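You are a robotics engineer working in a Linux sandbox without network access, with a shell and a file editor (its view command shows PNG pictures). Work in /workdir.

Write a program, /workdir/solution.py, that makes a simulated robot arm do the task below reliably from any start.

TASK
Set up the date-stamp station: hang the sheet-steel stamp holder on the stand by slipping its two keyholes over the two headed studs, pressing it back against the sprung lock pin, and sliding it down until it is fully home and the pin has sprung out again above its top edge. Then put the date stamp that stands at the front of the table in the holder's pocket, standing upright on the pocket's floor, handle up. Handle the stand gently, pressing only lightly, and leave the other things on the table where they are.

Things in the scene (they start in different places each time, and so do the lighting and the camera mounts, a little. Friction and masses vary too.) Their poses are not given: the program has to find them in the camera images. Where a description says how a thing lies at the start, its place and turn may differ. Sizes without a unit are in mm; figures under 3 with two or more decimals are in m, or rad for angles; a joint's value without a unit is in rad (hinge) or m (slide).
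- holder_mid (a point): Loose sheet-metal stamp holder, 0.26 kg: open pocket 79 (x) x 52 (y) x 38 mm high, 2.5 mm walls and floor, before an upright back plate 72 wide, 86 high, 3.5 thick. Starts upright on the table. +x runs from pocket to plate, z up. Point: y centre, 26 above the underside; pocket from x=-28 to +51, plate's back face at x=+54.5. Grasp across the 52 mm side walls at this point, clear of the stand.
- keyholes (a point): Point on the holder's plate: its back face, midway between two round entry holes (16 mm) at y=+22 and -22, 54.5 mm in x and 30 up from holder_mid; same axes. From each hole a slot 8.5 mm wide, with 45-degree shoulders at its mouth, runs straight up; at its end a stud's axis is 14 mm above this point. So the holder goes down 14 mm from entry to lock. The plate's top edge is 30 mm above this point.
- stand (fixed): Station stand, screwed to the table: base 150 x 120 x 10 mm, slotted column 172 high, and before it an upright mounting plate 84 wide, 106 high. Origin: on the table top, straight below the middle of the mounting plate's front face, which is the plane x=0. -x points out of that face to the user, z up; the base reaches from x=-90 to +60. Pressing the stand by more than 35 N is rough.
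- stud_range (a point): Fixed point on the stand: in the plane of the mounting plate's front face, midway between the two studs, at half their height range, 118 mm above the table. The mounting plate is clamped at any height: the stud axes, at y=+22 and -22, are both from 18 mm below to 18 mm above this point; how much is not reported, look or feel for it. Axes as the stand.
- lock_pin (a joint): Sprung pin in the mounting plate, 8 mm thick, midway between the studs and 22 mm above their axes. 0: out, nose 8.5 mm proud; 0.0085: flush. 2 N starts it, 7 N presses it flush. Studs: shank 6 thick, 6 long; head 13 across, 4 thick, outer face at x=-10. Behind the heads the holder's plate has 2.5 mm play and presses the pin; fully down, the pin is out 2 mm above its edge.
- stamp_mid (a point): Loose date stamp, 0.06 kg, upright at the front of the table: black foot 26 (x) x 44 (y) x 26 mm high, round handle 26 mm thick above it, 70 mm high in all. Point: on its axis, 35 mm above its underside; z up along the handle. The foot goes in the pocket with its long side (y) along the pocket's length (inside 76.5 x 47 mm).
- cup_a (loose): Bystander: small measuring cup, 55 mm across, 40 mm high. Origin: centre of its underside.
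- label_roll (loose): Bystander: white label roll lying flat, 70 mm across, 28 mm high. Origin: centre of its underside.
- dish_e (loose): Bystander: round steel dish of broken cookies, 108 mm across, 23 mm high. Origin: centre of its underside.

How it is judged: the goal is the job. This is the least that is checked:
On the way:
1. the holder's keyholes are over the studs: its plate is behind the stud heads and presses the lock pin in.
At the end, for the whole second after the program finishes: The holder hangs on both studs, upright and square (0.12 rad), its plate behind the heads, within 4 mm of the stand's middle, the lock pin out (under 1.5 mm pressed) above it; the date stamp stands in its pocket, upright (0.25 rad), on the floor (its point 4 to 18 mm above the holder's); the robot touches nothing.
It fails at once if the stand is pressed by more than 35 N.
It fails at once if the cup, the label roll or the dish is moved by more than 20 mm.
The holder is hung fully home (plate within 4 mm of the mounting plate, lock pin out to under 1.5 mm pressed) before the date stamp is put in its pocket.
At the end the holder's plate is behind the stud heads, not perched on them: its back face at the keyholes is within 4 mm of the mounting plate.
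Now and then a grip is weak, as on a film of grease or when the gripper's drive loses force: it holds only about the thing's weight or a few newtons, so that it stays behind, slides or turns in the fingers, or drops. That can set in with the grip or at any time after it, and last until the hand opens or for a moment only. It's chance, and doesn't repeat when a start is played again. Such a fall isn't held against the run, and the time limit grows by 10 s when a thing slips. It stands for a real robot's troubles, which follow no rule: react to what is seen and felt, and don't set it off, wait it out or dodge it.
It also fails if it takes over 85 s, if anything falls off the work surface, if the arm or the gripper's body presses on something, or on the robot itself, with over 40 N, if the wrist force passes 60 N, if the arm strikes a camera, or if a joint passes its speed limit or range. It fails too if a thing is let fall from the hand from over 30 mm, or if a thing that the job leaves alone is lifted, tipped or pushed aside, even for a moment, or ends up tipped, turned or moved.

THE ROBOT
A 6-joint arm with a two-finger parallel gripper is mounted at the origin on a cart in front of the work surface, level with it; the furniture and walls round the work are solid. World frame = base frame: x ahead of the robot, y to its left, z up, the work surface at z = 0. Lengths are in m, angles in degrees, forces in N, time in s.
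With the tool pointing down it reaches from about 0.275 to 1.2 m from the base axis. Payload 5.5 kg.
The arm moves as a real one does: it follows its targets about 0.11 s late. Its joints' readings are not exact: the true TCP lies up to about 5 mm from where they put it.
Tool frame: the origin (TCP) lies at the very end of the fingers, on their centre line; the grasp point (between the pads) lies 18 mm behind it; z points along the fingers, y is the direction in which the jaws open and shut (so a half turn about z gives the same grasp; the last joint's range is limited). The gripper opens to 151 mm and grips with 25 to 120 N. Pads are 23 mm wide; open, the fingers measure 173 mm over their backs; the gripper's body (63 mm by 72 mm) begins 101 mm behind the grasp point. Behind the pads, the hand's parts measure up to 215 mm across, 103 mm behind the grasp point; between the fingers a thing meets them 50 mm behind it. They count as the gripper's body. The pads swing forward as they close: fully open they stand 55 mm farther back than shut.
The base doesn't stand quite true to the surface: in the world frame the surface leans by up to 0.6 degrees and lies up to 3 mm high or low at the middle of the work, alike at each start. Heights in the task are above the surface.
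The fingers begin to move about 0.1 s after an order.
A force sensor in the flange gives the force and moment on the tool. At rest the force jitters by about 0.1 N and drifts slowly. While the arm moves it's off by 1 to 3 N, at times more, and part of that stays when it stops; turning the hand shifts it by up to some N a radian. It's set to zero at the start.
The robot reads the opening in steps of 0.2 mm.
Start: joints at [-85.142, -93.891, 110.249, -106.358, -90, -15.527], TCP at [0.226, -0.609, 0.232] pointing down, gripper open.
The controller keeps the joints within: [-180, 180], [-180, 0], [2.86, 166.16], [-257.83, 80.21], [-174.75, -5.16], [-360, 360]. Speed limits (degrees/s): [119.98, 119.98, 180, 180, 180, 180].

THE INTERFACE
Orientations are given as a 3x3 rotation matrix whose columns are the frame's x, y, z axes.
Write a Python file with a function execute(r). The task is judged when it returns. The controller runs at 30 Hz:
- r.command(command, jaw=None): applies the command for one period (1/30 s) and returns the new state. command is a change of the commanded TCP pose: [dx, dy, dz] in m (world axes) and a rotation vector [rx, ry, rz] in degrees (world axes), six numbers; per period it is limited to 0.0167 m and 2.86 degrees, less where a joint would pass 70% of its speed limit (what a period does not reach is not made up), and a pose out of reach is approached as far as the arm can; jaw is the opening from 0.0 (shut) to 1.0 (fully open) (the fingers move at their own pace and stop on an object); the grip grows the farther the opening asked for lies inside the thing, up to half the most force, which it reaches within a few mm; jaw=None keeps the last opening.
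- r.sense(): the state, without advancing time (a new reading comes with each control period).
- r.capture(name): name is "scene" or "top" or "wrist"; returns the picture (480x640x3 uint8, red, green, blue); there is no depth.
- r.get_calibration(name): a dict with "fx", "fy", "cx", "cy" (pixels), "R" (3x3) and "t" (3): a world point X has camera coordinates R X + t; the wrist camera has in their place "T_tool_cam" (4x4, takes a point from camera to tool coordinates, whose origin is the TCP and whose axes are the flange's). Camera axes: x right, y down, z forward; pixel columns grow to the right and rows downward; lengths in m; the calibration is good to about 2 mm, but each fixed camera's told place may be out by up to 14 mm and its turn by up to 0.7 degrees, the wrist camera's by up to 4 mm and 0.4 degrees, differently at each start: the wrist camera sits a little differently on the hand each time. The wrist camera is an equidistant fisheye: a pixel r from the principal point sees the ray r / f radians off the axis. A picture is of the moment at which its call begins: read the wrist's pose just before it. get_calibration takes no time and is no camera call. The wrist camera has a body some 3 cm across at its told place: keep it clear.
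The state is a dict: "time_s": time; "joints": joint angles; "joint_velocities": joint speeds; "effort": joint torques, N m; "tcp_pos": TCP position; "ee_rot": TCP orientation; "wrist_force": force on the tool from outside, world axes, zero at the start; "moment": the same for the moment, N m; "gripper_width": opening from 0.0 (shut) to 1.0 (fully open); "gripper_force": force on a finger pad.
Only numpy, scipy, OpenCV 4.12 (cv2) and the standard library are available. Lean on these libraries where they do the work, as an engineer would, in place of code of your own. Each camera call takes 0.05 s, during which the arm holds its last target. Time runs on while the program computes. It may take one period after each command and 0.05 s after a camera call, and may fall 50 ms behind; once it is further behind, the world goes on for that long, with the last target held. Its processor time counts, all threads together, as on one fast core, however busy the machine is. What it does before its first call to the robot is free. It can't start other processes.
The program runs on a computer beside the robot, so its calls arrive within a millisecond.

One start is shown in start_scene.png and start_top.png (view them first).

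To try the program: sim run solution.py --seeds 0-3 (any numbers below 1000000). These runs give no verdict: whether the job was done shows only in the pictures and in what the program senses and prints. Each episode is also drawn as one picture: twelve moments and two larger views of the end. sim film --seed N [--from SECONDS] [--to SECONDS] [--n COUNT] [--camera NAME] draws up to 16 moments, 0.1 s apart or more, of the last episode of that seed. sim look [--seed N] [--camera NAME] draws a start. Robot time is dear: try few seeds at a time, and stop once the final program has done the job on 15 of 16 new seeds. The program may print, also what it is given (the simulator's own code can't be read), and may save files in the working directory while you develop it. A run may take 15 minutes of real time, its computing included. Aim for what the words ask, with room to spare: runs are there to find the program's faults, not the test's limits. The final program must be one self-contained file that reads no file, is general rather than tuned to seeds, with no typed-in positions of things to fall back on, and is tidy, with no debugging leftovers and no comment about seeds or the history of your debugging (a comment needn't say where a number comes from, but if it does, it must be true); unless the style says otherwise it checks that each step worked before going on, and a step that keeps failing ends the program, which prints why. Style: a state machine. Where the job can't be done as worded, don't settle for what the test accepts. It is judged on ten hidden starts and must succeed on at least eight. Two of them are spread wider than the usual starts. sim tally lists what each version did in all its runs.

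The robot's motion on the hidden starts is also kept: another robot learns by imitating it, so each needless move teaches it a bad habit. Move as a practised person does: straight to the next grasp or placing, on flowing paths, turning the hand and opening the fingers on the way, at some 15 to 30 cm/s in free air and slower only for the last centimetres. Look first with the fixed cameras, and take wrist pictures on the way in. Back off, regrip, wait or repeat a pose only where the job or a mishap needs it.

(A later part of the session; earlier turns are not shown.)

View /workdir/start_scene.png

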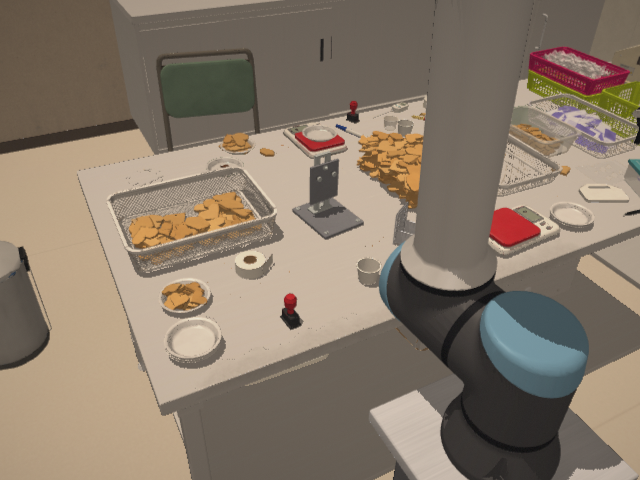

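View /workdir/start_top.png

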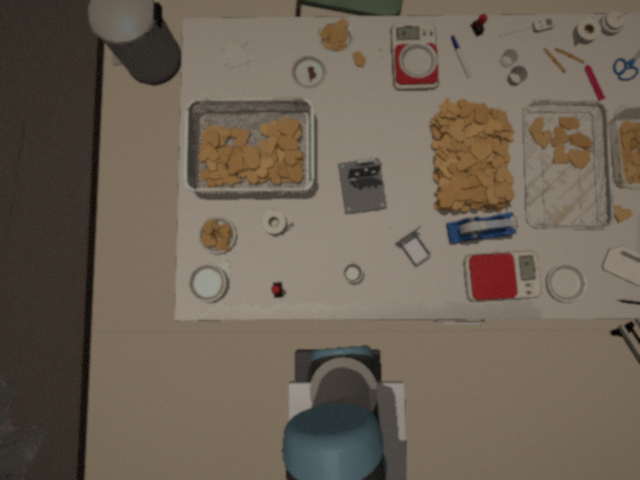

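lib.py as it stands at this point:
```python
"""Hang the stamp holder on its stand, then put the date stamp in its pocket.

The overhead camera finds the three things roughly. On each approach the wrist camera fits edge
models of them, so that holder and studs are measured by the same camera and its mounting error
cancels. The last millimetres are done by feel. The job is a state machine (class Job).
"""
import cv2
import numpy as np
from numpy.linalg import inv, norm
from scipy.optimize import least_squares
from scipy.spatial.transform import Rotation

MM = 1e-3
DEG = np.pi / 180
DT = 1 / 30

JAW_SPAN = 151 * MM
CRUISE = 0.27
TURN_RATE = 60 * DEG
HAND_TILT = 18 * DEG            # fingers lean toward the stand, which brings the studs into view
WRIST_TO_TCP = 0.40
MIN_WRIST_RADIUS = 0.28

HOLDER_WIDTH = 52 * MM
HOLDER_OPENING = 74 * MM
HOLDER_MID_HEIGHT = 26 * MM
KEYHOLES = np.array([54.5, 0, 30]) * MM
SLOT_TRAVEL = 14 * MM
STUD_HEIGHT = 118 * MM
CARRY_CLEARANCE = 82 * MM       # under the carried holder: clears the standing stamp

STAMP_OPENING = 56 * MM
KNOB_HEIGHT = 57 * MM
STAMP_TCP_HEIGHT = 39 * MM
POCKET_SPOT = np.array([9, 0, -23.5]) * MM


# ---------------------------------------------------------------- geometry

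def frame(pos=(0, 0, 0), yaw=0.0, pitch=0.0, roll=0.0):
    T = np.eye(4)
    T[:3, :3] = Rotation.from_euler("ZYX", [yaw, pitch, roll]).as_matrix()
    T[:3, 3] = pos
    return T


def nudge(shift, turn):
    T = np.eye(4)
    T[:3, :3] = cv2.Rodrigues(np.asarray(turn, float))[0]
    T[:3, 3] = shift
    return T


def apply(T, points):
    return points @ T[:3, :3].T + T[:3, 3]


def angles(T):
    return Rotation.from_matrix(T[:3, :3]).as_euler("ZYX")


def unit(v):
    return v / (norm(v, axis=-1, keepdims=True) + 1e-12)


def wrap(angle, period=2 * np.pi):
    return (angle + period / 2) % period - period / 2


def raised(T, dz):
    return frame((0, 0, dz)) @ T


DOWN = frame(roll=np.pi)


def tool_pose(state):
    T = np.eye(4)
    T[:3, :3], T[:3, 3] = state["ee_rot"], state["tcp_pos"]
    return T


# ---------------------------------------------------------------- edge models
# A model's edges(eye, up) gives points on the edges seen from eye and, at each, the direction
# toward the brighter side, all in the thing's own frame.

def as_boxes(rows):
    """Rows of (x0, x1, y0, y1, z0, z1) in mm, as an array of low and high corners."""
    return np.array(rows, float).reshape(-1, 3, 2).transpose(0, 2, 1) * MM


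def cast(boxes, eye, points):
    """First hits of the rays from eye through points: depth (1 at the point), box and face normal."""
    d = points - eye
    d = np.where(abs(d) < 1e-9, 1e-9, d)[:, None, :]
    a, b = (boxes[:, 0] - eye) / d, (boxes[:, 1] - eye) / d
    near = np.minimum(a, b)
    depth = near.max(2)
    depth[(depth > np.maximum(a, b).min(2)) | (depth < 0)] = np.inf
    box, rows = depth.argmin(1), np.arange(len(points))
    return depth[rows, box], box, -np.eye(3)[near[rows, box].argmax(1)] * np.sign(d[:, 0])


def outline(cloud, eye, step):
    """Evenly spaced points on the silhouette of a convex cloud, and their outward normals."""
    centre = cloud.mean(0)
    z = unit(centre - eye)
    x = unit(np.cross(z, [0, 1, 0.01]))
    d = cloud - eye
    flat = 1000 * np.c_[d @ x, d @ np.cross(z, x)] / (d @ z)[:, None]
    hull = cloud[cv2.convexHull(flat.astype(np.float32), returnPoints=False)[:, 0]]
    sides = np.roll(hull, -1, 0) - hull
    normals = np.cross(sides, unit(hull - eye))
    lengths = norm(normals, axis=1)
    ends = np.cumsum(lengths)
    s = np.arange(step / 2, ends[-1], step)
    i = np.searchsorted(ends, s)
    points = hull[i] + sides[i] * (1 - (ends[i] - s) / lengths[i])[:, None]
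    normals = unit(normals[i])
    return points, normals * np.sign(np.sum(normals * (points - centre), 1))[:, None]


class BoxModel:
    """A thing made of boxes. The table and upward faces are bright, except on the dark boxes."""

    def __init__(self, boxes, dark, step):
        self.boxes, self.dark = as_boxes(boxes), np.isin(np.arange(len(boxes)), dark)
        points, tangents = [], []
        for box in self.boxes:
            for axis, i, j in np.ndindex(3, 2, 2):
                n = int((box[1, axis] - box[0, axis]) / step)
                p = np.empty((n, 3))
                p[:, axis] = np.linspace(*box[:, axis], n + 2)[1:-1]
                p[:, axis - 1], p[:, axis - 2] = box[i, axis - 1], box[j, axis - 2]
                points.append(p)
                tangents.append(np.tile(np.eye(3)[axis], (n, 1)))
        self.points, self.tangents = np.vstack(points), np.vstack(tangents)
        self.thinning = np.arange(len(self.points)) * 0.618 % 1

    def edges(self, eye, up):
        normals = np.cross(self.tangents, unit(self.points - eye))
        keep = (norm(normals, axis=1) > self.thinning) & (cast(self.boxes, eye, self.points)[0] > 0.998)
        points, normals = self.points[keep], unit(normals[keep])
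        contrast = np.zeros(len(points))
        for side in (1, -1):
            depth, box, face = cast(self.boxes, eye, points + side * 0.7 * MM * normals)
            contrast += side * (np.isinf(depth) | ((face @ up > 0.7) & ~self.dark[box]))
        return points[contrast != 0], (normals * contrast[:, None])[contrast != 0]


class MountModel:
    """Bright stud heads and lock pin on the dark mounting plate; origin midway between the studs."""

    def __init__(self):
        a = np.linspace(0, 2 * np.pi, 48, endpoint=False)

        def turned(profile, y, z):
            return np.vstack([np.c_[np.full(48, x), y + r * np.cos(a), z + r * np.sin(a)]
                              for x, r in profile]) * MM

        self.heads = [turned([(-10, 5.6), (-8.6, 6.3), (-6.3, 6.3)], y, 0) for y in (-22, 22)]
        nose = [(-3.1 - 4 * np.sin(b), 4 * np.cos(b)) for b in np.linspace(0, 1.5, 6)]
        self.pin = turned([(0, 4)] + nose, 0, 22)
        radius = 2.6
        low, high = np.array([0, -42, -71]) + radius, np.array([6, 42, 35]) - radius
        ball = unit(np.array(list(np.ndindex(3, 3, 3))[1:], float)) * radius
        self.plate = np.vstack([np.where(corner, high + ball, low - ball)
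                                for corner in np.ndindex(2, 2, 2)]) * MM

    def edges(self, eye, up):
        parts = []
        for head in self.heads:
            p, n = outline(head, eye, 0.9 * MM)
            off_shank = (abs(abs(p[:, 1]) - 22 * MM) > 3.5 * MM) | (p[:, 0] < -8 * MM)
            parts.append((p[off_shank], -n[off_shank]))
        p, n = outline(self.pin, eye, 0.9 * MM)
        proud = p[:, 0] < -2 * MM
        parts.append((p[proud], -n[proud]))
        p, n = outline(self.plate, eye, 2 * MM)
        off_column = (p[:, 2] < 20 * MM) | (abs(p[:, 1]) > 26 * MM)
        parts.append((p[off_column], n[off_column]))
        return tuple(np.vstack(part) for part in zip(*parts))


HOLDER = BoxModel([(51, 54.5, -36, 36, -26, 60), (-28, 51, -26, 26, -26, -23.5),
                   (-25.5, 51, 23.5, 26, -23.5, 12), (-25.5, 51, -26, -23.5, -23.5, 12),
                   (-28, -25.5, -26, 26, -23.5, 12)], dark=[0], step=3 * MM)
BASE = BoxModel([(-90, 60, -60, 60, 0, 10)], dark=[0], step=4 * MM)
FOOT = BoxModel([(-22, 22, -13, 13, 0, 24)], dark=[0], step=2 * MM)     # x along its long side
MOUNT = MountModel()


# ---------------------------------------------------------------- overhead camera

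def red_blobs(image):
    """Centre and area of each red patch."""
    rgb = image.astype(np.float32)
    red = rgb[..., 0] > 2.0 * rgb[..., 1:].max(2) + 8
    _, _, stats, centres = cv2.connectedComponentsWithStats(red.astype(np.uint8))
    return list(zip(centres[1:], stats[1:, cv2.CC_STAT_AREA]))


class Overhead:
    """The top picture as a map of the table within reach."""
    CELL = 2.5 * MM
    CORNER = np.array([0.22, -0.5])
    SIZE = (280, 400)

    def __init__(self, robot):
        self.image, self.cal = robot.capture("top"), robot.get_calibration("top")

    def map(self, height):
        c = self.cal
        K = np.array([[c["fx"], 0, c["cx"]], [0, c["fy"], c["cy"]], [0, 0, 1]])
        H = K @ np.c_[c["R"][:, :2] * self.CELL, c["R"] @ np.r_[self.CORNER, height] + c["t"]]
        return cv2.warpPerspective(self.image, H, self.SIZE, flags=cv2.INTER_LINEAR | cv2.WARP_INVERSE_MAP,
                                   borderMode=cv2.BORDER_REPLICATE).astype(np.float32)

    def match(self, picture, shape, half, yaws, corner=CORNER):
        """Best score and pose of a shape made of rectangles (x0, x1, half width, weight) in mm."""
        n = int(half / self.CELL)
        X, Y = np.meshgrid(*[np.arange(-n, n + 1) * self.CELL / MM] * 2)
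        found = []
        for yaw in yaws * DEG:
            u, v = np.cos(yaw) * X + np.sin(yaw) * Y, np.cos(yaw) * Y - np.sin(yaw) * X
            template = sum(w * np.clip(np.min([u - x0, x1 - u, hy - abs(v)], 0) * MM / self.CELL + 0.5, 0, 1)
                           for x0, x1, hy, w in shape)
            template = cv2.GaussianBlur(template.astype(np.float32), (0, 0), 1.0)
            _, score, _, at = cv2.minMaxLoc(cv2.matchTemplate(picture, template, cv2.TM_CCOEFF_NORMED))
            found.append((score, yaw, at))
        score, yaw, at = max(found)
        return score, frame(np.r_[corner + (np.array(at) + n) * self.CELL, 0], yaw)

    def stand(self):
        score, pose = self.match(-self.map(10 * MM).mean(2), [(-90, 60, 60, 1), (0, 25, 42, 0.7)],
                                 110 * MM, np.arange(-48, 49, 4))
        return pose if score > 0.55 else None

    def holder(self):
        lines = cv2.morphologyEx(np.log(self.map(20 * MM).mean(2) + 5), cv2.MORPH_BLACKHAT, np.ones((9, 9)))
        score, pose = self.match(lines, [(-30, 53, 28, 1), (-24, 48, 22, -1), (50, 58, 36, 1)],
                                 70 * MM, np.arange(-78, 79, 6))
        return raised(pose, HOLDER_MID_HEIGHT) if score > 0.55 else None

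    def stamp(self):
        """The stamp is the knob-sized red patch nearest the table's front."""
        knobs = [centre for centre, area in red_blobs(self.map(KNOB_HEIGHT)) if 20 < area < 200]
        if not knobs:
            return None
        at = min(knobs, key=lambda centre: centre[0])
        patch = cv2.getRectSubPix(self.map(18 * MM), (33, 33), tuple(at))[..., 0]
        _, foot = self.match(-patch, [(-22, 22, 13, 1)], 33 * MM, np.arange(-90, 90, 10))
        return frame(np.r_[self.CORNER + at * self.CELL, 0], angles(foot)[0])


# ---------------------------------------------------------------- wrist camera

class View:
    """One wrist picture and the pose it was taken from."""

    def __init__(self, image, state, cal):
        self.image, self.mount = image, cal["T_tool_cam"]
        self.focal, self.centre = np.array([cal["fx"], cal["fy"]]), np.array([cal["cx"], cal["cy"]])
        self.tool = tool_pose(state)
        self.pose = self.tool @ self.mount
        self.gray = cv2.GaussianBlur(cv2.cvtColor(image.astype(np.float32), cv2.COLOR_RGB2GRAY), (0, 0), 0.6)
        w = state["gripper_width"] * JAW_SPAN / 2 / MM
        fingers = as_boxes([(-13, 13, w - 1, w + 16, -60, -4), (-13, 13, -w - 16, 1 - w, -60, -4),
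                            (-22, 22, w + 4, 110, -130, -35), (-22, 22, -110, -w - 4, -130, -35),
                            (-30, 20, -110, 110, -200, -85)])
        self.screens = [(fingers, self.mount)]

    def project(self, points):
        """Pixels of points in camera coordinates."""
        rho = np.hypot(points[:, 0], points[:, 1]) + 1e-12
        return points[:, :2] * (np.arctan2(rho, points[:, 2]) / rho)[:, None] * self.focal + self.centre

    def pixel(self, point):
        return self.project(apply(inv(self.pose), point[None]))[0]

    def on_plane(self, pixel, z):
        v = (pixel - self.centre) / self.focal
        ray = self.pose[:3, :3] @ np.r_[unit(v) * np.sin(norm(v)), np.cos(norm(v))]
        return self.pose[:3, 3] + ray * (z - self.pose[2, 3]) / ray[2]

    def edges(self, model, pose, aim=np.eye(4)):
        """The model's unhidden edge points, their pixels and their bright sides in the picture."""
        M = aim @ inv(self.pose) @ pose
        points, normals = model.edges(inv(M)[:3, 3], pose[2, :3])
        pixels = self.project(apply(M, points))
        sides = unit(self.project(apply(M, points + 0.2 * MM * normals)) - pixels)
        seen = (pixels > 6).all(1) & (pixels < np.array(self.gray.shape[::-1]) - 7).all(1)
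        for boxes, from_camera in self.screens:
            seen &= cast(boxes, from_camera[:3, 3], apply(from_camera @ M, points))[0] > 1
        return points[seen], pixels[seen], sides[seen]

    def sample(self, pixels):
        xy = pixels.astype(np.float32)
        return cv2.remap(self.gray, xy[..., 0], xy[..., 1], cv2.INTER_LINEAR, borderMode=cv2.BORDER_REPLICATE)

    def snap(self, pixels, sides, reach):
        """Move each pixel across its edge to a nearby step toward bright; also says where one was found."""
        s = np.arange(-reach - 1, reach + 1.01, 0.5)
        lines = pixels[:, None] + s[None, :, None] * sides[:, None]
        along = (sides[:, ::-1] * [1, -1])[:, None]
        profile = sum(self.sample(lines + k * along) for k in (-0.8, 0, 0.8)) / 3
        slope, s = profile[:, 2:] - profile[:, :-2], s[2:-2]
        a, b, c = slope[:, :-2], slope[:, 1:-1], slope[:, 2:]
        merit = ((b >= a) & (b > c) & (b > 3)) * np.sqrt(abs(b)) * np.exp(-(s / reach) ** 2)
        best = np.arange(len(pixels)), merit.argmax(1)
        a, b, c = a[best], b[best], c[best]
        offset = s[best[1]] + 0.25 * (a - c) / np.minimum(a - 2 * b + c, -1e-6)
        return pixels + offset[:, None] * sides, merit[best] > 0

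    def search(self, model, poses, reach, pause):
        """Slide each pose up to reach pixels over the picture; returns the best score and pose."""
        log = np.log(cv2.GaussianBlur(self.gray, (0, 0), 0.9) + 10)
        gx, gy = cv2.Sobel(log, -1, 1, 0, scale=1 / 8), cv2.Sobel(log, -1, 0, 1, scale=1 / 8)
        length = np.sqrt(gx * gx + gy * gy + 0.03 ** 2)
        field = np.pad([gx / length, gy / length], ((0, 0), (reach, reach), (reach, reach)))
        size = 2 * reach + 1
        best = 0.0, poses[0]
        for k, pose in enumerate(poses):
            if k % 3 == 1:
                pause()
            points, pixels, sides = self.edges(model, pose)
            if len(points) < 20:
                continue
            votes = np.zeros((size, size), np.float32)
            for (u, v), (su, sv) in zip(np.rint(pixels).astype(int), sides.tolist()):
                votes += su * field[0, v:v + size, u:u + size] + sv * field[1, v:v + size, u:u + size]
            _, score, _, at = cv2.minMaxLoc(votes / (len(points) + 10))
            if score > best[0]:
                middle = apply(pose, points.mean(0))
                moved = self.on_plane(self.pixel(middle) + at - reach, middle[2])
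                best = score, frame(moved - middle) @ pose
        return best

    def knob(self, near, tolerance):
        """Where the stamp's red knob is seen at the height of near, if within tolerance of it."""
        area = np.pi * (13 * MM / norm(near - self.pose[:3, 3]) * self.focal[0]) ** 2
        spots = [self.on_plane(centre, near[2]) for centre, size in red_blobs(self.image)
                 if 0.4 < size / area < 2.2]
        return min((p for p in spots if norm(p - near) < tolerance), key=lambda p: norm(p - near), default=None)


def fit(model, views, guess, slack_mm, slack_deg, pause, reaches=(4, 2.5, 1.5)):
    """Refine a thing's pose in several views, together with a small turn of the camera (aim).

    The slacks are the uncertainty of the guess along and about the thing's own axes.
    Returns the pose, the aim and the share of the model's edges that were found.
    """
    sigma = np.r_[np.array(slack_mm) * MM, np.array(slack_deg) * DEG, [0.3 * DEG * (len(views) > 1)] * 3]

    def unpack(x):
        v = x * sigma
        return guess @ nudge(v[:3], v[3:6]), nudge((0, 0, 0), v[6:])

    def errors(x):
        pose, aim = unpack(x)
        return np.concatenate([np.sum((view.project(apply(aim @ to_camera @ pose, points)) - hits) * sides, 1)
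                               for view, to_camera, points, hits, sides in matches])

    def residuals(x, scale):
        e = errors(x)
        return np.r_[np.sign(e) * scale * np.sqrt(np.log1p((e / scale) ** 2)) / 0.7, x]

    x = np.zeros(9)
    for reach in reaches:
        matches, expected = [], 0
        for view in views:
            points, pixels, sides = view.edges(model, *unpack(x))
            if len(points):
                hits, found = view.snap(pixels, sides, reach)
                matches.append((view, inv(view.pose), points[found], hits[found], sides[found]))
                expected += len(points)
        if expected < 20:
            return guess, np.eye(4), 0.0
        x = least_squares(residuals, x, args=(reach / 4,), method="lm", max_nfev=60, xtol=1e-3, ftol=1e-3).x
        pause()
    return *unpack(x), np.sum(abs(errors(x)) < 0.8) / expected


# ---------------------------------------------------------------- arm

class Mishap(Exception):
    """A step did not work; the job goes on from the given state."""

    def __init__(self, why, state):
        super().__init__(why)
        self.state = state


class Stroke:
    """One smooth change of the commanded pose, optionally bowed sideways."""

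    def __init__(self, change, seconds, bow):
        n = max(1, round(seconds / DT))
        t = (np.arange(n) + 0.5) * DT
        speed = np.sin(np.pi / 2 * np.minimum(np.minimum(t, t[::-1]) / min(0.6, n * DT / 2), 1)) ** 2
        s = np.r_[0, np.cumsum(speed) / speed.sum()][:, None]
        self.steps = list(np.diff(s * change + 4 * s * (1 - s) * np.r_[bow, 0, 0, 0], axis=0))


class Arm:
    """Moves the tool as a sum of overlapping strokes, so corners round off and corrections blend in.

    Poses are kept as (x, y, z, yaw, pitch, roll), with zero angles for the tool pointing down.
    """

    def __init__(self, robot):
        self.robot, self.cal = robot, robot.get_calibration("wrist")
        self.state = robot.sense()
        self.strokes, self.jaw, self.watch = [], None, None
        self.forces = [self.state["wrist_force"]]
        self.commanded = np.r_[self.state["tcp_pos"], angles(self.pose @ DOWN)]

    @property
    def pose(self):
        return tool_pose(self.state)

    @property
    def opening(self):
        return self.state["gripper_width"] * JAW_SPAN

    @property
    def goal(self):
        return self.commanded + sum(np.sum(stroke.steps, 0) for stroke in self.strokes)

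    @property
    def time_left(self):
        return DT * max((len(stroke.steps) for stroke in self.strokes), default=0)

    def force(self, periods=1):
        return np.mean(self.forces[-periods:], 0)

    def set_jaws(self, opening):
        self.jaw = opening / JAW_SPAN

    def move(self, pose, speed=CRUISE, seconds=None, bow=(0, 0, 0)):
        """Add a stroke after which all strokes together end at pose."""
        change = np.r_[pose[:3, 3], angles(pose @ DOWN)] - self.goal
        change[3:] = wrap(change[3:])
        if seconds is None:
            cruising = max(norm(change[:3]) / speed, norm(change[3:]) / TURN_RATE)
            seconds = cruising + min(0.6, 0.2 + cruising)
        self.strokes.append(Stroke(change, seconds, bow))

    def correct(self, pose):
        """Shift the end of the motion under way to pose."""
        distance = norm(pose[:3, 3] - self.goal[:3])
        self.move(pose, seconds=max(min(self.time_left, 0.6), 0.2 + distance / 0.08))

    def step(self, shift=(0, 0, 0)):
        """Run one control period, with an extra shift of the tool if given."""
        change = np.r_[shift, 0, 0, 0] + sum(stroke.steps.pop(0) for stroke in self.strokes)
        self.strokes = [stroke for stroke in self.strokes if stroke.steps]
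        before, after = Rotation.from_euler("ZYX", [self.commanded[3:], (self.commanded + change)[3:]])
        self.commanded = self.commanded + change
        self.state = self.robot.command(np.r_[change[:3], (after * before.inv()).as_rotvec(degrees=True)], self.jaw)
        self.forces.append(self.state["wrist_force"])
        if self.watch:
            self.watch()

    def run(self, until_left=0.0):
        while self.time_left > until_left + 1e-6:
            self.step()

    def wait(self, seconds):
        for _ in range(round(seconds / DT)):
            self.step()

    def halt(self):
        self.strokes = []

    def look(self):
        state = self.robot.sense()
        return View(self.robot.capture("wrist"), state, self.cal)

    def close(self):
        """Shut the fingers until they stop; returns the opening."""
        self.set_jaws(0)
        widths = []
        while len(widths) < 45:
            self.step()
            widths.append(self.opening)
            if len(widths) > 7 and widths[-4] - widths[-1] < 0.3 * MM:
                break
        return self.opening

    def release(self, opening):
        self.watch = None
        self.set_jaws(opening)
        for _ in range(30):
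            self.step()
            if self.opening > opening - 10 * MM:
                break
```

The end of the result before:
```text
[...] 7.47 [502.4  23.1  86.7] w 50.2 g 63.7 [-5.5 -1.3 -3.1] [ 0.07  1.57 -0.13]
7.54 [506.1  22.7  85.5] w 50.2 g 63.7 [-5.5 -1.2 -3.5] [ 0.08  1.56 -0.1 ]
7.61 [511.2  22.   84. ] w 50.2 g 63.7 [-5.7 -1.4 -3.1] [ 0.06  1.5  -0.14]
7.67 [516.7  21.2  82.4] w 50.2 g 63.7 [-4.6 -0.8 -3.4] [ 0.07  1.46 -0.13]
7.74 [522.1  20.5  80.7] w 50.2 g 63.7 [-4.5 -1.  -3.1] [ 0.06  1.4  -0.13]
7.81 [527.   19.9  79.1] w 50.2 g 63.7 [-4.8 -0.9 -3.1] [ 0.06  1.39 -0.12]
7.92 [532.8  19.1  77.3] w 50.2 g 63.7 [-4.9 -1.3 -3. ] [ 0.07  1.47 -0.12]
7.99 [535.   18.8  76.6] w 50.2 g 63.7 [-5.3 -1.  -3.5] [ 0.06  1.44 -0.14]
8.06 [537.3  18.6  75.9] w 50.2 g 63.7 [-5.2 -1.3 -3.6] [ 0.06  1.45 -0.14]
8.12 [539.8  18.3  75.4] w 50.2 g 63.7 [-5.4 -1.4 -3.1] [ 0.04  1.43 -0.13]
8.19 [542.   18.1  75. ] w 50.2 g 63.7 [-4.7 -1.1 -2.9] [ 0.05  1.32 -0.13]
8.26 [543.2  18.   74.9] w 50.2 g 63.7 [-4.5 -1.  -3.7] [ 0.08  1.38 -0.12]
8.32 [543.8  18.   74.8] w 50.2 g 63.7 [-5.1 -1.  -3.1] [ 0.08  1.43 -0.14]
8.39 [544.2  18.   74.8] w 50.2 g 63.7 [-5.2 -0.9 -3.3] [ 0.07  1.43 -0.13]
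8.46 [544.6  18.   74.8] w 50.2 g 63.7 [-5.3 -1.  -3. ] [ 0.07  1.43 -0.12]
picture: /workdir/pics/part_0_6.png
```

```bash
cd /workdir; python3 - <<'E'
s=open('lib.py').read()
s=s.replace('''    def halt(self):
        self.strokes = []
''','''    def brake(self):
        """Drop the planned motion and slow to a stop."""
        speed = sum(stroke.steps[0] for stroke in self.strokes) + np.zeros(6)
        self.strokes = [[speed * share for share in (0.7, 0.45, 0.2)]]

    def feel(self, velocity, done, seconds):
        """Move at velocity() until done(), then take back what the lagging arm has yet to follow."""
        for _ in range(round(seconds / DT)):
            v = velocity()
            self.step(v * DT)
            if done():
                self.step(-v * ARM_LAG)
                return True
        return False
''')
a=s.index('class Stroke:');b=s.index('class Arm:')
s=s[:a]+'''def stroke(change, seconds, bow):
    """Per-period steps of one smooth change of the commanded pose, bowed sideways by bow."""
    n = max(1, round(seconds / DT))
    t = (np.arange(n) + 0.5) * DT
    speed = np.sin(np.pi / 2 * np.minimum(np.minimum(t, t[::-1]) / min(0.6, n * DT / 2), 1)) ** 2
    s = np.r_[0, np.cumsum(speed) / speed.sum()][:, None]
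    return list(np.diff(s * change + 4 * s * (1 - s) * np.r_[bow, 0, 0, 0], axis=0))


'''+s[b:]
s=s.replace("Stroke(change, seconds, bow)","stroke(change, seconds, bow)")
s=s.replace("sum(np.sum(stroke.steps, 0) for stroke in self.strokes)","sum(np.sum(steps, 0) for steps in self.strokes)")
s=s.replace("len(stroke.steps) for stroke in self.strokes","len(steps) for steps in self.strokes")
s=s.replace("stroke.steps.pop(0) for stroke in self.strokes","steps.pop(0) for steps in self.strokes")
s=s.replace("[stroke for stroke in self.strokes if stroke.steps]","[steps for steps in self.strokes if steps]")
s=s.replace("stroke.steps[0] for stroke in self.strokes","steps[0] for steps in self.strokes")
s=s.replace("DT = 1 / 30\n","DT = 1 / 30\nARM_LAG = 0.11\n")
s=s.replace("import cv2\n","from collections import Counter\n\nimport cv2\n",1)
s=s.replace("JAW_SPAN = 151 * MM\n","JAW_SPAN = 151 * MM\nFIRM_GRIP = 25.0                # N on a pad\n")
s=s.replace('''    def force(self''','''    @property
    def firm(self):
        return self.state["gripper_force"] > FIRM_GRIP

    def force(self''')
s=s.replace("len(widths) > 7 and widths[-4] - widths[-1] < 0.3 * MM","len(widths) > 2 and widths[-3] - widths[-1] < 0.3 * MM and (self.firm or len(widths) > 12)")
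open('lib.py','w').write(s)
E
cat > job.py <<'E'


# ---------------------------------------------------------------- the job

def log(*a):  #DBG
    print(*[np.r_[x[:3, 3] * 1e3, np.degrees(angles(x))].round(1).tolist() if getattr(x, "shape", 0) == (4, 4) else np.round(x, 2).tolist() if not isinstance(x, (str, type(None))) else x for x in a])  #DBG
class Job:
    """Each state is a method that returns the next state or raises a Mishap."""

    def __init__(self, robot):
        self.robot, self.arm = robot, Arm(robot)
        self.stand = self.mount = self.holder = self.stamp = None      # poses in the world
        self.held = None                # the gripped holder's pose in the camera's frame
        self.aim = np.eye(4)            # correction of the camera's direction, fitted at the stand
        self.rest_force = None          # wrist force with the holder hanging free before the studs
        self.plate_x = 0.0              # where the mounting plate was felt
        self.misses = 0

    def run(self):
        state, failures = self.survey, Counter()
        while state:
            log("==", self.arm.state["time_s"], state.__name__)  #DBG
            try:
                state = state()
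            except Mishap as mishap:
                self.arm.watch = None
                self.arm.brake()
                failures[state.__name__] += 1
                if mishap.state is None or failures[state.__name__] > 4:
                    self.arm.run()
                    print(f"Stopped in {state.__name__}: {mishap}.")
                    return
                print(f"{state.__name__}: {mishap}; going on with {mishap.state.__name__}.")
                state = mishap.state
        print("Done: the holder is locked on the stand and the stamp stands in its pocket.")

    def survey(self):
        top = Overhead(self.robot)
        self.stand, self.holder, self.stamp = top.stand(), top.holder(), top.stamp()
        log(self.stand, self.holder, self.stamp)  #DBG
        for name in ("stand", "holder", "stamp"):
            if getattr(self, name) is None:
                raise Mishap(f"the overhead camera does not see the {name}", self.survey)
        self.first_look = True
        return self.pick_holder

    # ---- the holder

    def holder_grasp(self):
        """Across the side walls at holder_mid, leaning as much as the arm's inner reach allows."""
        for tilt in np.linspace(HAND_TILT, 0.4 * HAND_TILT, 7):
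            pose = raised(self.holder, 2 * MM) @ frame(pitch=-tilt) @ DOWN @ frame((0, 0, 24 * MM))
            if norm((pose[:3, 3] - WRIST_TO_TCP * pose[:3, 2])[:2]) > MIN_WRIST_RADIUS:
                break
        return pose

    def holder_in_hand(self):
        return self.arm.pose @ self.arm.cal["T_tool_cam"] @ inv(self.aim) @ self.held

    def keyholes(self):
        """Where the gripped holder's keyholes are, in the studs' frame."""
        return apply(inv(self.mount) @ self.holder_in_hand(), KEYHOLES)

    def tool_for(self, holder):
        return holder @ inv(self.holder_in_hand()) @ self.arm.pose

    def before_studs(self, gap, side=0.0, up=0.0):
        return self.tool_for(self.mount @ frame(np.array([-gap, side, up]) - KEYHOLES))

    def stand_force(self, periods=1):
        return (self.arm.force(periods) - self.rest_force) @ self.mount[:3, :3]

    def watch_holder(self):
        if not self.arm.firm or abs(self.arm.opening - HOLDER_WIDTH) > 6 * MM:
            raise Mishap("the grip on the holder gave way", self.inspect_grip)

    def measure_grip(self, view):
        pose, _, found = fit(HOLDER, [view], view.pose @ self.held, (2, 4, 0.4), (0.7, 1, 2), self.arm.step)
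        log("grip", inv(view.pose @ self.held) @ pose, found)  #DBG
        if found < 0.55:
            raise Mishap("the holder has moved in the fingers", self.inspect_grip)
        return inv(view.pose) @ pose

    def pick_holder(self):
        arm = self.arm
        hover = raised(self.holder_grasp(), 0.11)
        start, end = arm.pose[:3, 3] * [1, 1, 0], hover[:3, 3] * [1, 1, 0]
        middle, length = (start + end) / 2, norm(end - start)
        round_base = unit(middle) * np.clip(norm(end) + 0.03 - norm(middle), 0, length / 8)
        arm.set_jaws(HOLDER_OPENING)
        arm.move(hover, bow=round_base + [0, 0, length / 40])
        arm.run(until_left=0.55)
        views, guess = [arm.look()], self.holder
        score, pose = views[0].search(HOLDER, [guess @ frame(yaw=a * DEG) for a in (-8, -4, 0, 4, 8)], 45, arm.step)
        pose, _, found = fit(HOLDER, views, pose, (10, 10, 4), (0.6, 0.6, 6), arm.step)
        log("h0", score, pose, found)  #DBG
        if found < 0.55:
            raise Mishap("the holder is not where it was expected", self.find_holder)
        self.holder = pose
        if self.first_look:
            self.first_look = False
            overhead_error = frame((pose - guess)[:3, 3])
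            self.stand, self.stamp = overhead_error @ self.stand, overhead_error @ self.stamp
        self.home = pose
        arm.move(self.holder_grasp(), seconds=1.15)
        arm.run(until_left=0.75)
        views.append(arm.look())
        self.holder, _, found = fit(HOLDER, views, self.holder, (5, 5, 5), (0.6, 0.6, 3), arm.step)
        log("h1", self.holder, found)  #DBG
        arm.correct(self.holder_grasp())
        arm.run()
        arm.set_jaws(0)
        arm.step()
        views.append(arm.look())
        self.holder, self.aim, found = fit(HOLDER, views, self.holder, (5, 5, 5), (0.6, 0.6, 3), arm.step)
        log("h2", self.holder, self.aim, found)  #DBG
        self.held = self.aim @ inv(views[-1].pose) @ self.holder
        arm.close()
        if not arm.firm or abs(arm.opening - HOLDER_WIDTH) > 5 * MM:
            arm.release(HOLDER_OPENING)
            raise Mishap("no firm grip on the holder", self.pick_holder)
        return self.carry_holder

    def carry_holder(self):
        """Lift the holder and bring it before the stand, high enough to look over it at the studs."""
        arm = self.arm
        arm.watch = self.watch_holder
        self.mount = raised(self.stand, STUD_HEIGHT)
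        height = self.stand[2, 3] + CARRY_CLEARANCE + HOLDER_MID_HEIGHT
        arm.move(raised(arm.pose, height - self.holder_in_hand()[2, 3]), seconds=0.8)
        arm.run(until_left=0.35)
        view = arm.look()
        arm.move(self.before_studs(70 * MM, up=height + KEYHOLES[2] - self.mount[2, 3]))
        self.held = self.measure_grip(view)
        arm.run(until_left=0.35)
        return self.line_up

    def look_past_holder(self):
        view = self.arm.look()
        view.hide_behind(HOLDER, self.held)
        return view

    def line_up(self):
        """Measure the studs on the way in and bring the keyholes just before their heads."""
        arm = self.arm
        arm.watch = self.watch_holder
        views = [self.look_past_holder()]
        s1, stand = views[0].search(BASE, [self.stand @ frame(yaw=a * DEG) for a in (-4, 0, 4)], 25, arm.step)
        s2, mount = views[0].search(MOUNT, [raised(stand, STUD_HEIGHT + h * MM) for h in range(-18, 19, 6)], 12, arm.step)
        mount, _, found = fit(MOUNT, views, mount, (10, 10, 10), (0.6, 0.6, 5), arm.step)
        log("m0", s1, stand, s2, mount, found)  #DBG
        if found < 0.5:
            raise Mishap("the studs are not seen", self.back_off)
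        self.mount = mount
        arm.move(self.before_studs(15 * MM), seconds=1.1)
        for left in (0.7, 0.4):
            arm.run(until_left=left)
            views.append(self.look_past_holder())
            self.mount, self.aim, found = fit(MOUNT, views, self.mount, (5, 5, 5), (0.6, 0.6, 3), arm.step, (2.5, 1.5))
            log("m", self.mount, self.aim, found, self.keyholes() * 1e3)  #DBG
        if found < 0.5:
            raise Mishap("the pictures of the studs disagree", self.back_off)
        arm.correct(self.before_studs(13 * MM, *self.entry_offset()))
        self.measure_grip(views[-1])
        arm.run()
        return self.press

    def entry_offset(self):
        """After a miss, the holes are tried a little beside the measured place."""
        return np.array([(0, 0), (0, 1.8), (0, -1.8), (1.8, 0), (-1.8, 0)][self.misses % 5]) * MM

    def back_off(self):
        self.arm.watch = self.watch_holder
        self.arm.move(self.before_studs(65 * MM, up=20 * MM), speed=0.15, bow=-0.015 * self.mount[:3, 0])
        self.arm.run(until_left=0.1)
        return self.line_up

    def press(self):
        """Slip the keyholes over the heads and press the pin in until the plates touch."""
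        arm, axes = self.arm, self.mount[:3, :3]
        self.rest_force = arm.force(3)

        def velocity():
            at = self.keyholes()
            ahead = np.interp(at[0], [-4.5 * MM, -2.5 * MM], [0.015, 0.006])
            return axes @ np.r_[ahead, 3 * (self.entry_offset() - at[1:])]

        def stopped():
            x, force = self.keyholes()[0], self.stand_force()
            pin = np.interp(x, [-10 * MM, -8.5 * MM, 0], [0, 2, 7])
            return -force[0] > pin + 2.5 or norm(force) > 14 or x > 3 * MM

        arm.feel(velocity, stopped, 4.0)
        self.plate_x = self.keyholes()[0]
        log("pressed", self.keyholes() * 1e3, self.stand_force())  #DBG
        if self.plate_x < -2.5 * MM:
            self.misses += 1
            raise Mishap("the keyholes did not pass over the stud heads", self.back_off)
        if -self.stand_force(2)[0] < 4.5:
            raise Mishap("the lock pin is not felt", self.inspect_grip)
        return self.slide

    def slide(self):
        """Slide down, clear of the mounting plate and yielding sideways, until the studs bear the holder."""
        arm, axes = self.arm, self.mount[:3, :3]
        arm.watch = self.watch_holder

        def velocity():
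            at = self.keyholes()
            down = np.interp(-at[2], [0, 1.5 * MM, 9 * MM, 11 * MM], [0.006, 0.011, 0.011, 0.0035])
            return axes @ [3 * (self.plate_x - 0.7 * MM - at[0]), 0.0005 * self.stand_force(2)[1], -down]

        def stopped():
            z, force = self.keyholes()[2], self.stand_force()
            return force[2] > (3.0 if z < -12 * MM else 8.0) or norm(force) > 18 or z < -SLOT_TRAVEL - 4 * MM

        arm.feel(velocity, stopped, 5.0)
        log("slid", self.keyholes() * 1e3, self.stand_force())  #DBG
        if self.keyholes()[2] > -4 * MM:
            self.misses += 1
            raise Mishap("the studs did not enter the slots", self.back_off)
        return self.let_go_of_holder

    def let_go_of_holder(self):
        """Open, draw back and look whether the lock pin stands out above the holder."""
        arm = self.arm
        self.holder = self.holder_in_hand()
        arm.release(HOLDER_OPENING)
        arm.move(arm.pose @ frame((0, 0, -0.075)), seconds=0.8)
        arm.run(until_left=0.55)
        view = arm.look()
        pose, _, found = fit(HOLDER, [view], self.holder, (2, 2, 2), (2, 2, 2), arm.step, (3, 1.5))
        log("hung", inv(self.mount) @ view.pose @ inv(self.aim) @ inv(view.pose) @ pose @ frame(KEYHOLES), found, self.pin_contrast(view))  #DBG
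        arm.run(until_left=0.35)
        return self.pick_stamp

    def pin_contrast(self, view):
        to_camera = self.aim @ inv(view.pose) @ self.mount
        rows = [[(x, y, 26) for x in (-3, -4, -5)] for y in (-9, 0, 9)]
        left, pin, right = view.sample(view.project(apply(to_camera, np.reshape(rows, (-1, 3)) * MM)).reshape(3, 3, 2)).mean(1)
        return pin / max(left, right, 1)

    def inspect_grip(self):
        arm = self.arm
        arm.run()
        arm.look()
        if self.holder_in_hand()[2, 3] - self.home[2, 3] < 0.04:
            arm.move(self.tool_for(self.home), seconds=0.5)
            arm.run()
            arm.release(HOLDER_OPENING)
            return self.pick_holder
        for _ in range(3):
            arm.wait(0.2)
            arm.look()
        raise Mishap("TODO", None)

    def find_holder(self):
        raise Mishap("TODO", None)

    # ---- the stamp

    def stamp_grasp(self):
        """Straight down on the knob, with the jaws across the foot's short side."""
        ahead = angles(self.mount)[0]
        yaw = ahead + wrap(angles(self.stamp)[0] - ahead, np.pi)
        return frame(self.stamp[:3, 3] + [0, 0, STAMP_TCP_HEIGHT], yaw) @ DOWN

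    def pick_stamp(self):
        arm = self.arm
        arm.set_jaws(STAMP_OPENING)
        arm.move(raised(self.stamp_grasp(), 0.08))
        arm.run(until_left=0.4)
        view = arm.look()
        knob = view.knob(self.stamp[:3, 3] + [0, 0, KNOB_HEIGHT], 0.04)
        if knob is None:
            raise Mishap("the stamp is not where it was expected", self.find_stamp)
        guess = frame(knob - [0, 0, KNOB_HEIGHT], angles(self.stamp)[0])
        score, foot = view.search(FOOT, [guess @ frame(yaw=a * DEG) for a in range(-24, 25, 6)], 5, arm.step)
        log("stamp", self.stamp, guess, score, foot)  #DBG
        self.stamp = frame(guess[:3, 3], angles(foot)[0])
        arm.move(self.stamp_grasp(), seconds=1.0, bow=np.r_[self.stamp[:2, 3] - arm.goal[:2], 0] / 4)
        arm.run()
        arm.look()  #DBG
        arm.close()
        if not arm.firm or not 18 * MM < arm.opening < 30 * MM:
            arm.release(STAMP_OPENING)
            raise Mishap("no firm grip on the stamp", self.pick_stamp)
        return self.place_stamp

    def watch_stamp(self):
        arm = self.arm
        if arm.opening < 12 * MM:
            raise Mishap("the stamp slipped out", self.find_stamp)
        if not arm.firm and norm(arm.pose[:3, 3] - self.stamp_grasp()[:3, 3]) < 0.02:
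            raise Mishap("the grip on the stamp gave way", self.put_stamp_back)

    def put_stamp_back(self):
        arm = self.arm
        arm.move(raised(self.stamp_grasp(), 1 * MM), seconds=0.5)
        arm.run()
        arm.release(STAMP_OPENING)
        return self.pick_stamp

    def find_stamp(self):
        arm = self.arm
        arm.run()
        arm.look()
        arm.release(0.09)
        arm.move(raised(arm.pose, 0.06))
        arm.run()
        arm.look()
        raise Mishap("TODO", None)

    def place_stamp(self):
        arm = self.arm
        arm.watch = self.watch_stamp
        grip = inv(frame(self.stamp[:3, 3], angles(self.stamp_grasp())[0])) @ arm.pose
        spot = self.mount @ frame(POCKET_SPOT - KEYHOLES - [0, 0, SLOT_TRAVEL])
        floor = spot @ grip
        above = raised(floor, 60 * MM)
        arm.move(raised(arm.pose, above[2, 3] - arm.pose[2, 3]), seconds=0.9)
        arm.run(until_left=0.55)
        arm.move(above)
        arm.run(until_left=0.3)
        arm.look()
        arm.move(raised(floor, 5 * MM), seconds=0.9)
        arm.run()
        rest = arm.force(2)
        touched = arm.feel(lambda: np.array([0, 0, -0.009]), lambda: arm.force()[2] - rest[2] > 2, 1.5)
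        log("floor", touched, (arm.pose - floor)[2, 3] * 1e3, arm.force() - rest)  #DBG
        arm.release(STAMP_OPENING)
        arm.move(raised(arm.pose, 0.06), seconds=0.7)
        arm.run(until_left=0.2)
        view = arm.look()
        near = apply(spot, np.array([0, 0, KNOB_HEIGHT]))
        knob = view.knob(near, 0.03)
        log("knob", None if knob is None else (knob - near) * 1e3)  #DBG
        arm.run()


def execute(r):
    Job(r).run()
E
python3 - <<'E'
s=open('/workdir/lib.py').read()
s=s.replace('''        self.screens = [(fingers, self.mount)]
''','''        self.screens = {"fingers": (fingers, self.mount)}

    def hide_behind(self, model, pose_in_camera):
        """From now on, ignore the other models' edges that this thing covers."""
        self.screens[model] = model.boxes + np.array([[-2], [2]]) * MM, inv(pose_in_camera)
''')
s=s.replace('''        for boxes, from_camera in self.screens:
            seen &= cast''','''        for owner, (boxes, from_camera) in self.screens.items():
            if owner is not model:
                seen &= cast''')
open('/workdir/lib.py','w').write(s)
E
cat lib.py job.py wrap.py > dev.py; sim run dev.py --seeds 0-3 > o.txt; cat o.txt
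```

```text
seed 0: ran (20.79 s, 0.11 s of it while the program computed)
  peaks (forces smoothed over 0.04 s; joint_speed as a share of its limit): {'wrist_N': 9.44, 'joint_speed': 0.57}
  printed:
    == 0.0 survey
    [665.0, 2.5, 0.0, -16.0, 0.0, 0.0] [497.5, -160.0, 26.0, 24.0, 0.0, 0.0] [451.0, 249.0, 0.0, 10.0, 0.0, 0.0]
    == 0.0 pick_holder
    h0 0.66 [491.4, -163.0, 29.8, 23.2, 0.8, 0.6] 0.67
    h1 [495.0, -163.6, 30.4, 22.8, 0.3, -0.1] 0.77
    h2 [493.4, -164.0, 31.5, 22.7, 0.6, -0.2] [0.0, 0.0, 0.0, -0.5, -0.1, -0.2] 0.81
    == 3.98 carry_holder
    grip [0.2, -1.0, 0.0, 0.4, 0.2, 0.1] 0.94
    == 5.49 line_up
    m0 0.52 [664.8, 1.5, 3.8, -12.0, 0.0, 0.0] 0.73 [657.8, 3.1, 117.6, -14.1, 0.5, -0.3] 0.92
    m [660.3, 1.9, 118.1, -14.1, -0.1, -0.5] [0.0, 0.0, 0.0, -0.1, -0.2, -0.6] 0.93 [-57.21, -1.01, 17.97]
    m [659.6, 2.2, 118.8, -16.0, -0.6, -0.7] [0.0, 0.0, 0.0, -0.1, -0.0, 0.2] 0.29 [-32.45, -0.7, 4.9]
    line_up: the pictures of the studs disagree; going on with back_off.
    == 6.61 back_off
    == 7.28 line_up
    m0 0.56 [665.7, 0.2, 3.8, -16.0, 0.0, 0.0] 0.76 [658.1, 3.6, 117.5, -13.9, 0.4, -0.2] 0.94
    m [658.2, 3.6, 117.5, -14.0, 0.4, -0.2] [0.0, 0.0, 0.0, -0.0, 0.0, -0.0] 0.94 [-51.95, 1.2, 15.21]
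    m [658.4, 3.1, 117.7, -14.2, 0.3, -0.2] [0.0, 0.0, 0.0, -0.2, -0.0, -0.1] 0.93 [-27.31, 0.59, 4.88]
    grip [0.1, -0.1, 0.0, -0.0, -0.0, 0.0] 0.9
    == 8.72 press
    pressed [-11.15, 0.04, -0.54] [-6.41, -0.35, 1.3]
    press: the keyholes did not pass over the stud heads; going on with back_off.
    == 8.99 back_off
    == 9.86 line_up
    m0 0.59 [664.9, 0.6, 3.8, -16.0, 0.0, 0.0] 0.77 [658.3, 3.5, 117.4, -14.0, 0.4, -0.1] 0.94
    m [658.2, 3.4, 117.4, -14.0, 0.4, -0.2] [0.0, 0.0, 0.0, -0.0, 0.0, 0.0] 0.94 [-53.95, 0.14, 14.96]
    m [658.3, 3.3, 117.6, -14.1, 0.3, -0.2] [0.0, 0.0, 0.0, -0.1, -0.0, -0.0] 0.94 [-28.63, 0.18, 4.59]
    grip [-1.2, 0.0, -0.5, -0.4, 2.7, 0.4] 0.86
    == 11.31 press
    pressed [-10.84, 0.01, 1.18] [-9.35, -0.75, 2.16]
    press: the keyholes did not pass over the stud heads; going on with back_off.
    == 11.61 back_off
    == 12.48 line_up
    m0 0.59 [664.0, 0.9, 3.8, -16.0, 0.0, 0.0] 0.79 [658.2, 3.5, 117.4, -13.9, 0.4, -0.2] 0.93
    m [658.2, 3.6, 117.4, -13.9, 0.4, -0.2] [0.0, 0.0, 0.0, 0.0, 0.0, 0.0] 0.94 [-53.85, -0.01, 15.02]
    m [658.2, 3.3, 117.6, -14.0, 0.3, -0.2] [0.0, 0.0, 0.0, -0.1, -0.0, -0.0] 0.93 [-28.43, 0.05, 4.61]
    grip [-1.2, 0.0, -0.5, -0.4, 2.7, 0.5] 0.87
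    == 13.92 press
    pressed [-11.17, 0.01, -2.41] [-6.78, -0.7, 1.13]
    press: the keyholes did not pass over the stud heads; going on with back_off.
    == 14.19 back_off
    == 15.06 line_up
    m0 0.59 [664.0, 0.9, 3.8, -16.0, 0.0, 0.0] 0.79 [658.2, 3.5, 117.5, -14.0, 0.4, -0.2] 0.94
    m [658.2, 3.6, 117.4, -14.0, 0.4, -0.2] [0.0, 0.0, 0.0, 0.0, 0.0, 0.0] 0.94 [-53.85, -0.02, 15.04]
    m [658.3, 3.2, 117.7, -14.1, 0.3, -0.2] [0.0, 0.0, 0.0, -0.1, -0.0, -0.1] 0.93 [-28.42, 0.1, 4.61]
    grip [-1.2, 0.0, -0.5, -0.4, 2.7, 0.5] 0.88
    == 16.51 press
    pressed [-10.83, 1.87, -0.67] [-9.69, -0.62, 1.98]
    press: the keyholes did not pass over the stud heads; going on with back_off.
    == 16.81 back_off
    == 17.68 line_up
    m0 0.59 [665.3, 2.3, 3.8, -12.0, 0.0, 0.0] 0.75 [658.2, 3.5, 117.4, -14.0, 0.4, -0.2] 0.94
    m [658.2, 3.6, 117.4, -13.9, 0.4, -0.2] [0.0, 0.0, 0.0, 0.1, 0.0, 0.0] 0.94 [-53.9, -0.01, 15.11]
    m [658.3, 3.3, 117.6, -14.0, 0.3, -0.2] [0.0, 0.0, 0.0, -0.1, -0.0, -0.0] 0.93 [-28.49, 0.1, 4.62]
    grip [-1.2, 0.0, -0.5, -0.4, 2.7, 0.5] 0.87
    == 19.12 press
    pressed [-11.16, -1.85, -0.54] [-7.36, -0.36, 0.89]
    Stopped in press: the keyholes did not pass over the stud heads.
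    d/run_84352.pkl
seed 1: ran (14.41 s, 0.11 s of it while the program computed)
  peaks (forces smoothed over 0.04 s; joint_speed as a share of its limit): {'wrist_N': 12.19, 'joint_speed': 0.4}
  printed:
    == 0.0 survey
    [650.0, 7.5, 0.0, 12.0, 0.0, 0.0] [455.0, -117.5, 26.0, 6.0, 0.0, 0.0] [473.1, 287.9, 0.0, -30.0, 0.0, 0.0]
    == 0.0 pick_holder
    h0 0.74 [465.2, -141.0, 30.0, 6.6, 0.6, -0.3] 0.98
    h1 [467.1, -143.0, 30.2, 6.6, 0.3, -0.7] 0.95
    h2 [465.5, -141.2, 31.5, 6.7, 0.6, -0.4] [0.0, 0.0, 0.0, 0.0, 0.0, -0.1] 0.93
    == 4.04 carry_holder
    grip [-0.0, 1.2, 0.1, -0.3, 0.2, -0.1] 0.93
    == 5.29 line_up
    m0 0.67 [659.0, -14.4, 4.0, 12.0, 0.0, 0.0] 0.84 [661.8, -12.2, 128.1, 12.7, 1.0, -0.3] 0.99
    m [662.2, -12.1, 128.1, 12.5, 0.8, -0.2] [0.0, 0.0, 0.0, -0.2, 0.2, -0.1] 0.97 [-59.94, -0.87, 9.52]
    m [662.6, -11.5, 128.5, 12.6, 0.6, -0.1] [0.0, 0.0, 0.0, -0.1, 0.3, -0.2] 0.93 [-30.75, -0.17, 2.81]
    grip [0.1, -0.0, 0.1, -0.0, -0.0, 0.1] 0.9
    == 6.74 press
    pressed [0.06, 0.05, -0.39] [-13.23, 0.33, 2.0]
    == 8.01 slide
    slid [-0.33, 0.03, -12.54] [-0.27, 1.22, 4.18]
    == 9.78 let_go_of_holder
    hung [0.2, 0.0, -12.9, -0.1, 0.3, -0.4] 0.7 2.2300000190734863
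    == 10.49 pick_stamp
    pick_stamp: the stamp is not where it was expected; going on with find_stamp.
    == 11.86 find_stamp
    Stopped in find_stamp: TODO.
    d/run_85169.pkl
seed 2: stopped at 19.24 s: the program stopped with an error, or used up its computing time (19.24 s, 0.12 s of it while the program computed)
  peaks (forces smoothed over 0.04 s; joint_speed as a share of its limit): {'wrist_N': 10.55, 'joint_speed': 0.45}
  printed:
    Traceback (most recent call last):
      File "/workdir/dev.py", line 877, in execute
        try: _execute(R)
             ~~~~~~~~^^^
      File "/workdir/dev.py", line 862, in execute
        Job(r).run()
        ~~~~~~~~~~^^
      File "/workdir/dev.py", line 544, in run
        state = state()
      File "/workdir/dev.py", line 850, in place_stamp
        log("floor", touched, (arm.pose - floor)[2, 3] * 1e3, arm.force() - rest)  #DBG
        ~~~^^^^^^^^^^^^^^^^^^^^^^^^^^^^^^^^^^^^^^^^^^^^^^^^^^^^^^^^^^^^^^^^^^^^^^
      File "/workdir/dev.py", line 526, in log
        print(*[np.r_[x[:3, 3] * 1e3, np.degrees(angles(x))].round(1).tolist() if getattr(x, "shape", 0) == (4, 4) else np.round(x, 2).tolist() if not isinstance(x, (str, type(None))) else x for x in a])  #DBG
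                                                                                                                        ~~~~~~~~^^^^^^
    numpy._core._exceptions._UFuncOutputCastingError: Cannot cast ufunc 'multiply' output from dtype('float64') to dtype('bool') with casting rule 'same_kind'
    == 0.0 survey
    [682.5, -7.5, 0.0, -16.0, 0.0, 0.0] [482.5, -100.0, 26.0, -12.0, 0.0, 0.0] [452.4, 223.8, 0.0, -70.0, 0.0, 0.0]
    == 0.0 pick_holder
    h0 0.8 [467.8, -96.0, 29.1, -12.0, 0.2, -0.3] 0.88
    h1 [468.0, -96.2, 32.7, -11.9, 0.3, -0.8] 0.88
    h2 [466.8, -95.7, 32.2, -11.9, 0.5, -0.8] [0.0, 0.0, 0.0, 0.0, 0.1, 0.2] 0.88
    == 4.16 carry_holder
    grip [0.1, -0.4, -0.3, 0.2, 0.1, 0.2] 0.92
    == 5.51 line_up
    m0 0.47 [667.2, -8.9, 3.1, -12.0, 0.0, 0.0] 0.8 [670.8, -7.2, 134.1, -12.4, 0.6, -0.8] 0.79
    m [669.2, -8.1, 135.0, -12.4, 0.5, -0.9] [0.0, 0.0, 0.0, -0.2, -0.1, 0.2] 0.75 [-58.92, 5.6, 3.49]
    m [669.7, -8.2, 135.0, -12.5, 0.4, -0.8] [0.0, 0.0, 0.0, -0.2, -0.1, 0.1] 0.77 [-29.31, 2.15, 0.59]
    grip [0.0, -0.0, -0.3, -0.1, 0.0, 0.0] 0.92
    == 6.96 press
    pressed [-10.61, 0.03, -0.44] [-7.84, -0.52, 0.91]
    press: the keyholes did not pass over the stud heads; going on with back_off.
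    == 7.26 back_off
    == 8.12 line_up
    m0 0.53 [681.9, -12.3, 3.1, -12.0, 0.0, 0.0] 0.73 [669.8, -8.0, 135.1, -12.2, 0.3, -0.6] 0.88
    m [670.2, -7.8, 134.9, -12.2, 0.3, -0.6] [0.0, 0.0, 0.0, 0.1, 0.0, -0.0] 0.88 [-53.67, 0.38, 15.22]
    m [670.8, -7.5, 135.1, -12.0, 0.2, -0.6] [0.0, 0.0, 0.0, 0.3, 0.1, -0.2] 0.85 [-28.36, 0.1, 4.95]
    grip [0.0, -0.0, -0.3, -0.0, 0.0, 0.0] 0.94
    == 9.57 press
    pressed [-0.74, 0.03, 1.4] [-11.57, 0.46, 1.98]
    == 10.71 slide
    slid [-1.01, 0.25, -11.27] [-8.37, -0.2, 9.91]
    == 12.38 let_go_of_holder
    hung [-0.8, 0.1, -12.2, 0.1, 0.1, -0.1] 0.68 3.2799999713897705
    == 13.09 pick_stamp
    stamp [437.8, 227.8, 3.1, -70.0, 0.0, 0.0] [444.8, 218.2, 3.1, -70.0, 0.0, 0.0] 0.78 [441.2, 222.1, 3.1, -58.0, 0.0, 0.0]
    == 15.92 place_stamp
    d/run_89508.pkl
seed 3: ran (14.8 s, 0.1 s of it while the program computed)
  peaks (forces smoothed over 0.04 s; joint_speed as a share of its limit): {'wrist_N': 10.91, 'joint_speed': 0.37}
  printed:
    == 0.0 survey
    [680.0, -25.0, 0.0, 4.0, 0.0, 0.0] [405.0, -182.5, 26.0, -6.0, 0.0, 0.0] [372.2, 255.1, 0.0, 0.0, 0.0, 0.0]
    == 0.0 pick_holder
    h0 0.9 [399.6, -172.9, 32.8, -6.3, 0.5, -0.6] 0.93
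    h1 [399.2, -172.2, 33.5, -6.3, 0.6, -0.4] 0.92
    h2 [401.1, -172.3, 32.8, -6.1, 0.3, -0.4] [0.0, 0.0, 0.0, 0.1, 0.2, -0.2] 0.91
    == 3.73 carry_holder
    grip [0.1, 0.6, -0.0, -0.0, 0.1, 0.1] 0.9
    == 5.28 line_up
    m0 0.57 [672.7, -18.2, 6.8, 4.0, 0.0, 0.0] 0.76 [679.7, -17.5, 124.8, 2.1, 0.8, -0.3] 0.97
    m [680.2, -17.0, 124.6, 2.1, 0.7, -0.1] [0.0, 0.0, 0.0, -0.1, 0.2, -0.1] 0.95 [-62.48, -0.16, 14.42]
    m [680.7, -16.7, 125.0, 2.1, 0.5, -0.1] [0.0, 0.0, 0.0, 0.0, 0.2, -0.2] 0.94 [-31.97, -0.49, 4.5]
    grip [0.0, -0.0, 0.0, -0.0, -0.0, -0.1] 0.9
    == 6.73 press
    pressed [0.07, 0.05, -0.35] [-13.04, -0.54, 1.98]
    == 8.0 slide
    slid [-0.31, -0.42, -12.95] [-1.02, -0.12, 3.59]
    == 9.93 let_go_of_holder
    hung [0.1, -0.3, -13.9, -0.0, 0.1, -0.2] 0.63 3.0199999809265137
    == 10.65 pick_stamp
    pick_stamp: the stamp is not where it was expected; going on with find_stamp.
    == 12.25 find_stamp
    Stopped in find_stamp: TODO.
    d/run_69819.pkl
seed 0 drawn, picture: /workdir/pics/film_10_0.png
seed 1 drawn, picture: /workdir/pics/film_10_1.png
seed 2 drawn, picture: /workdir/pics/film_10_2.png
seed 3 drawn, picture: /workdir/pics/film_10_3.png
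4 run
```

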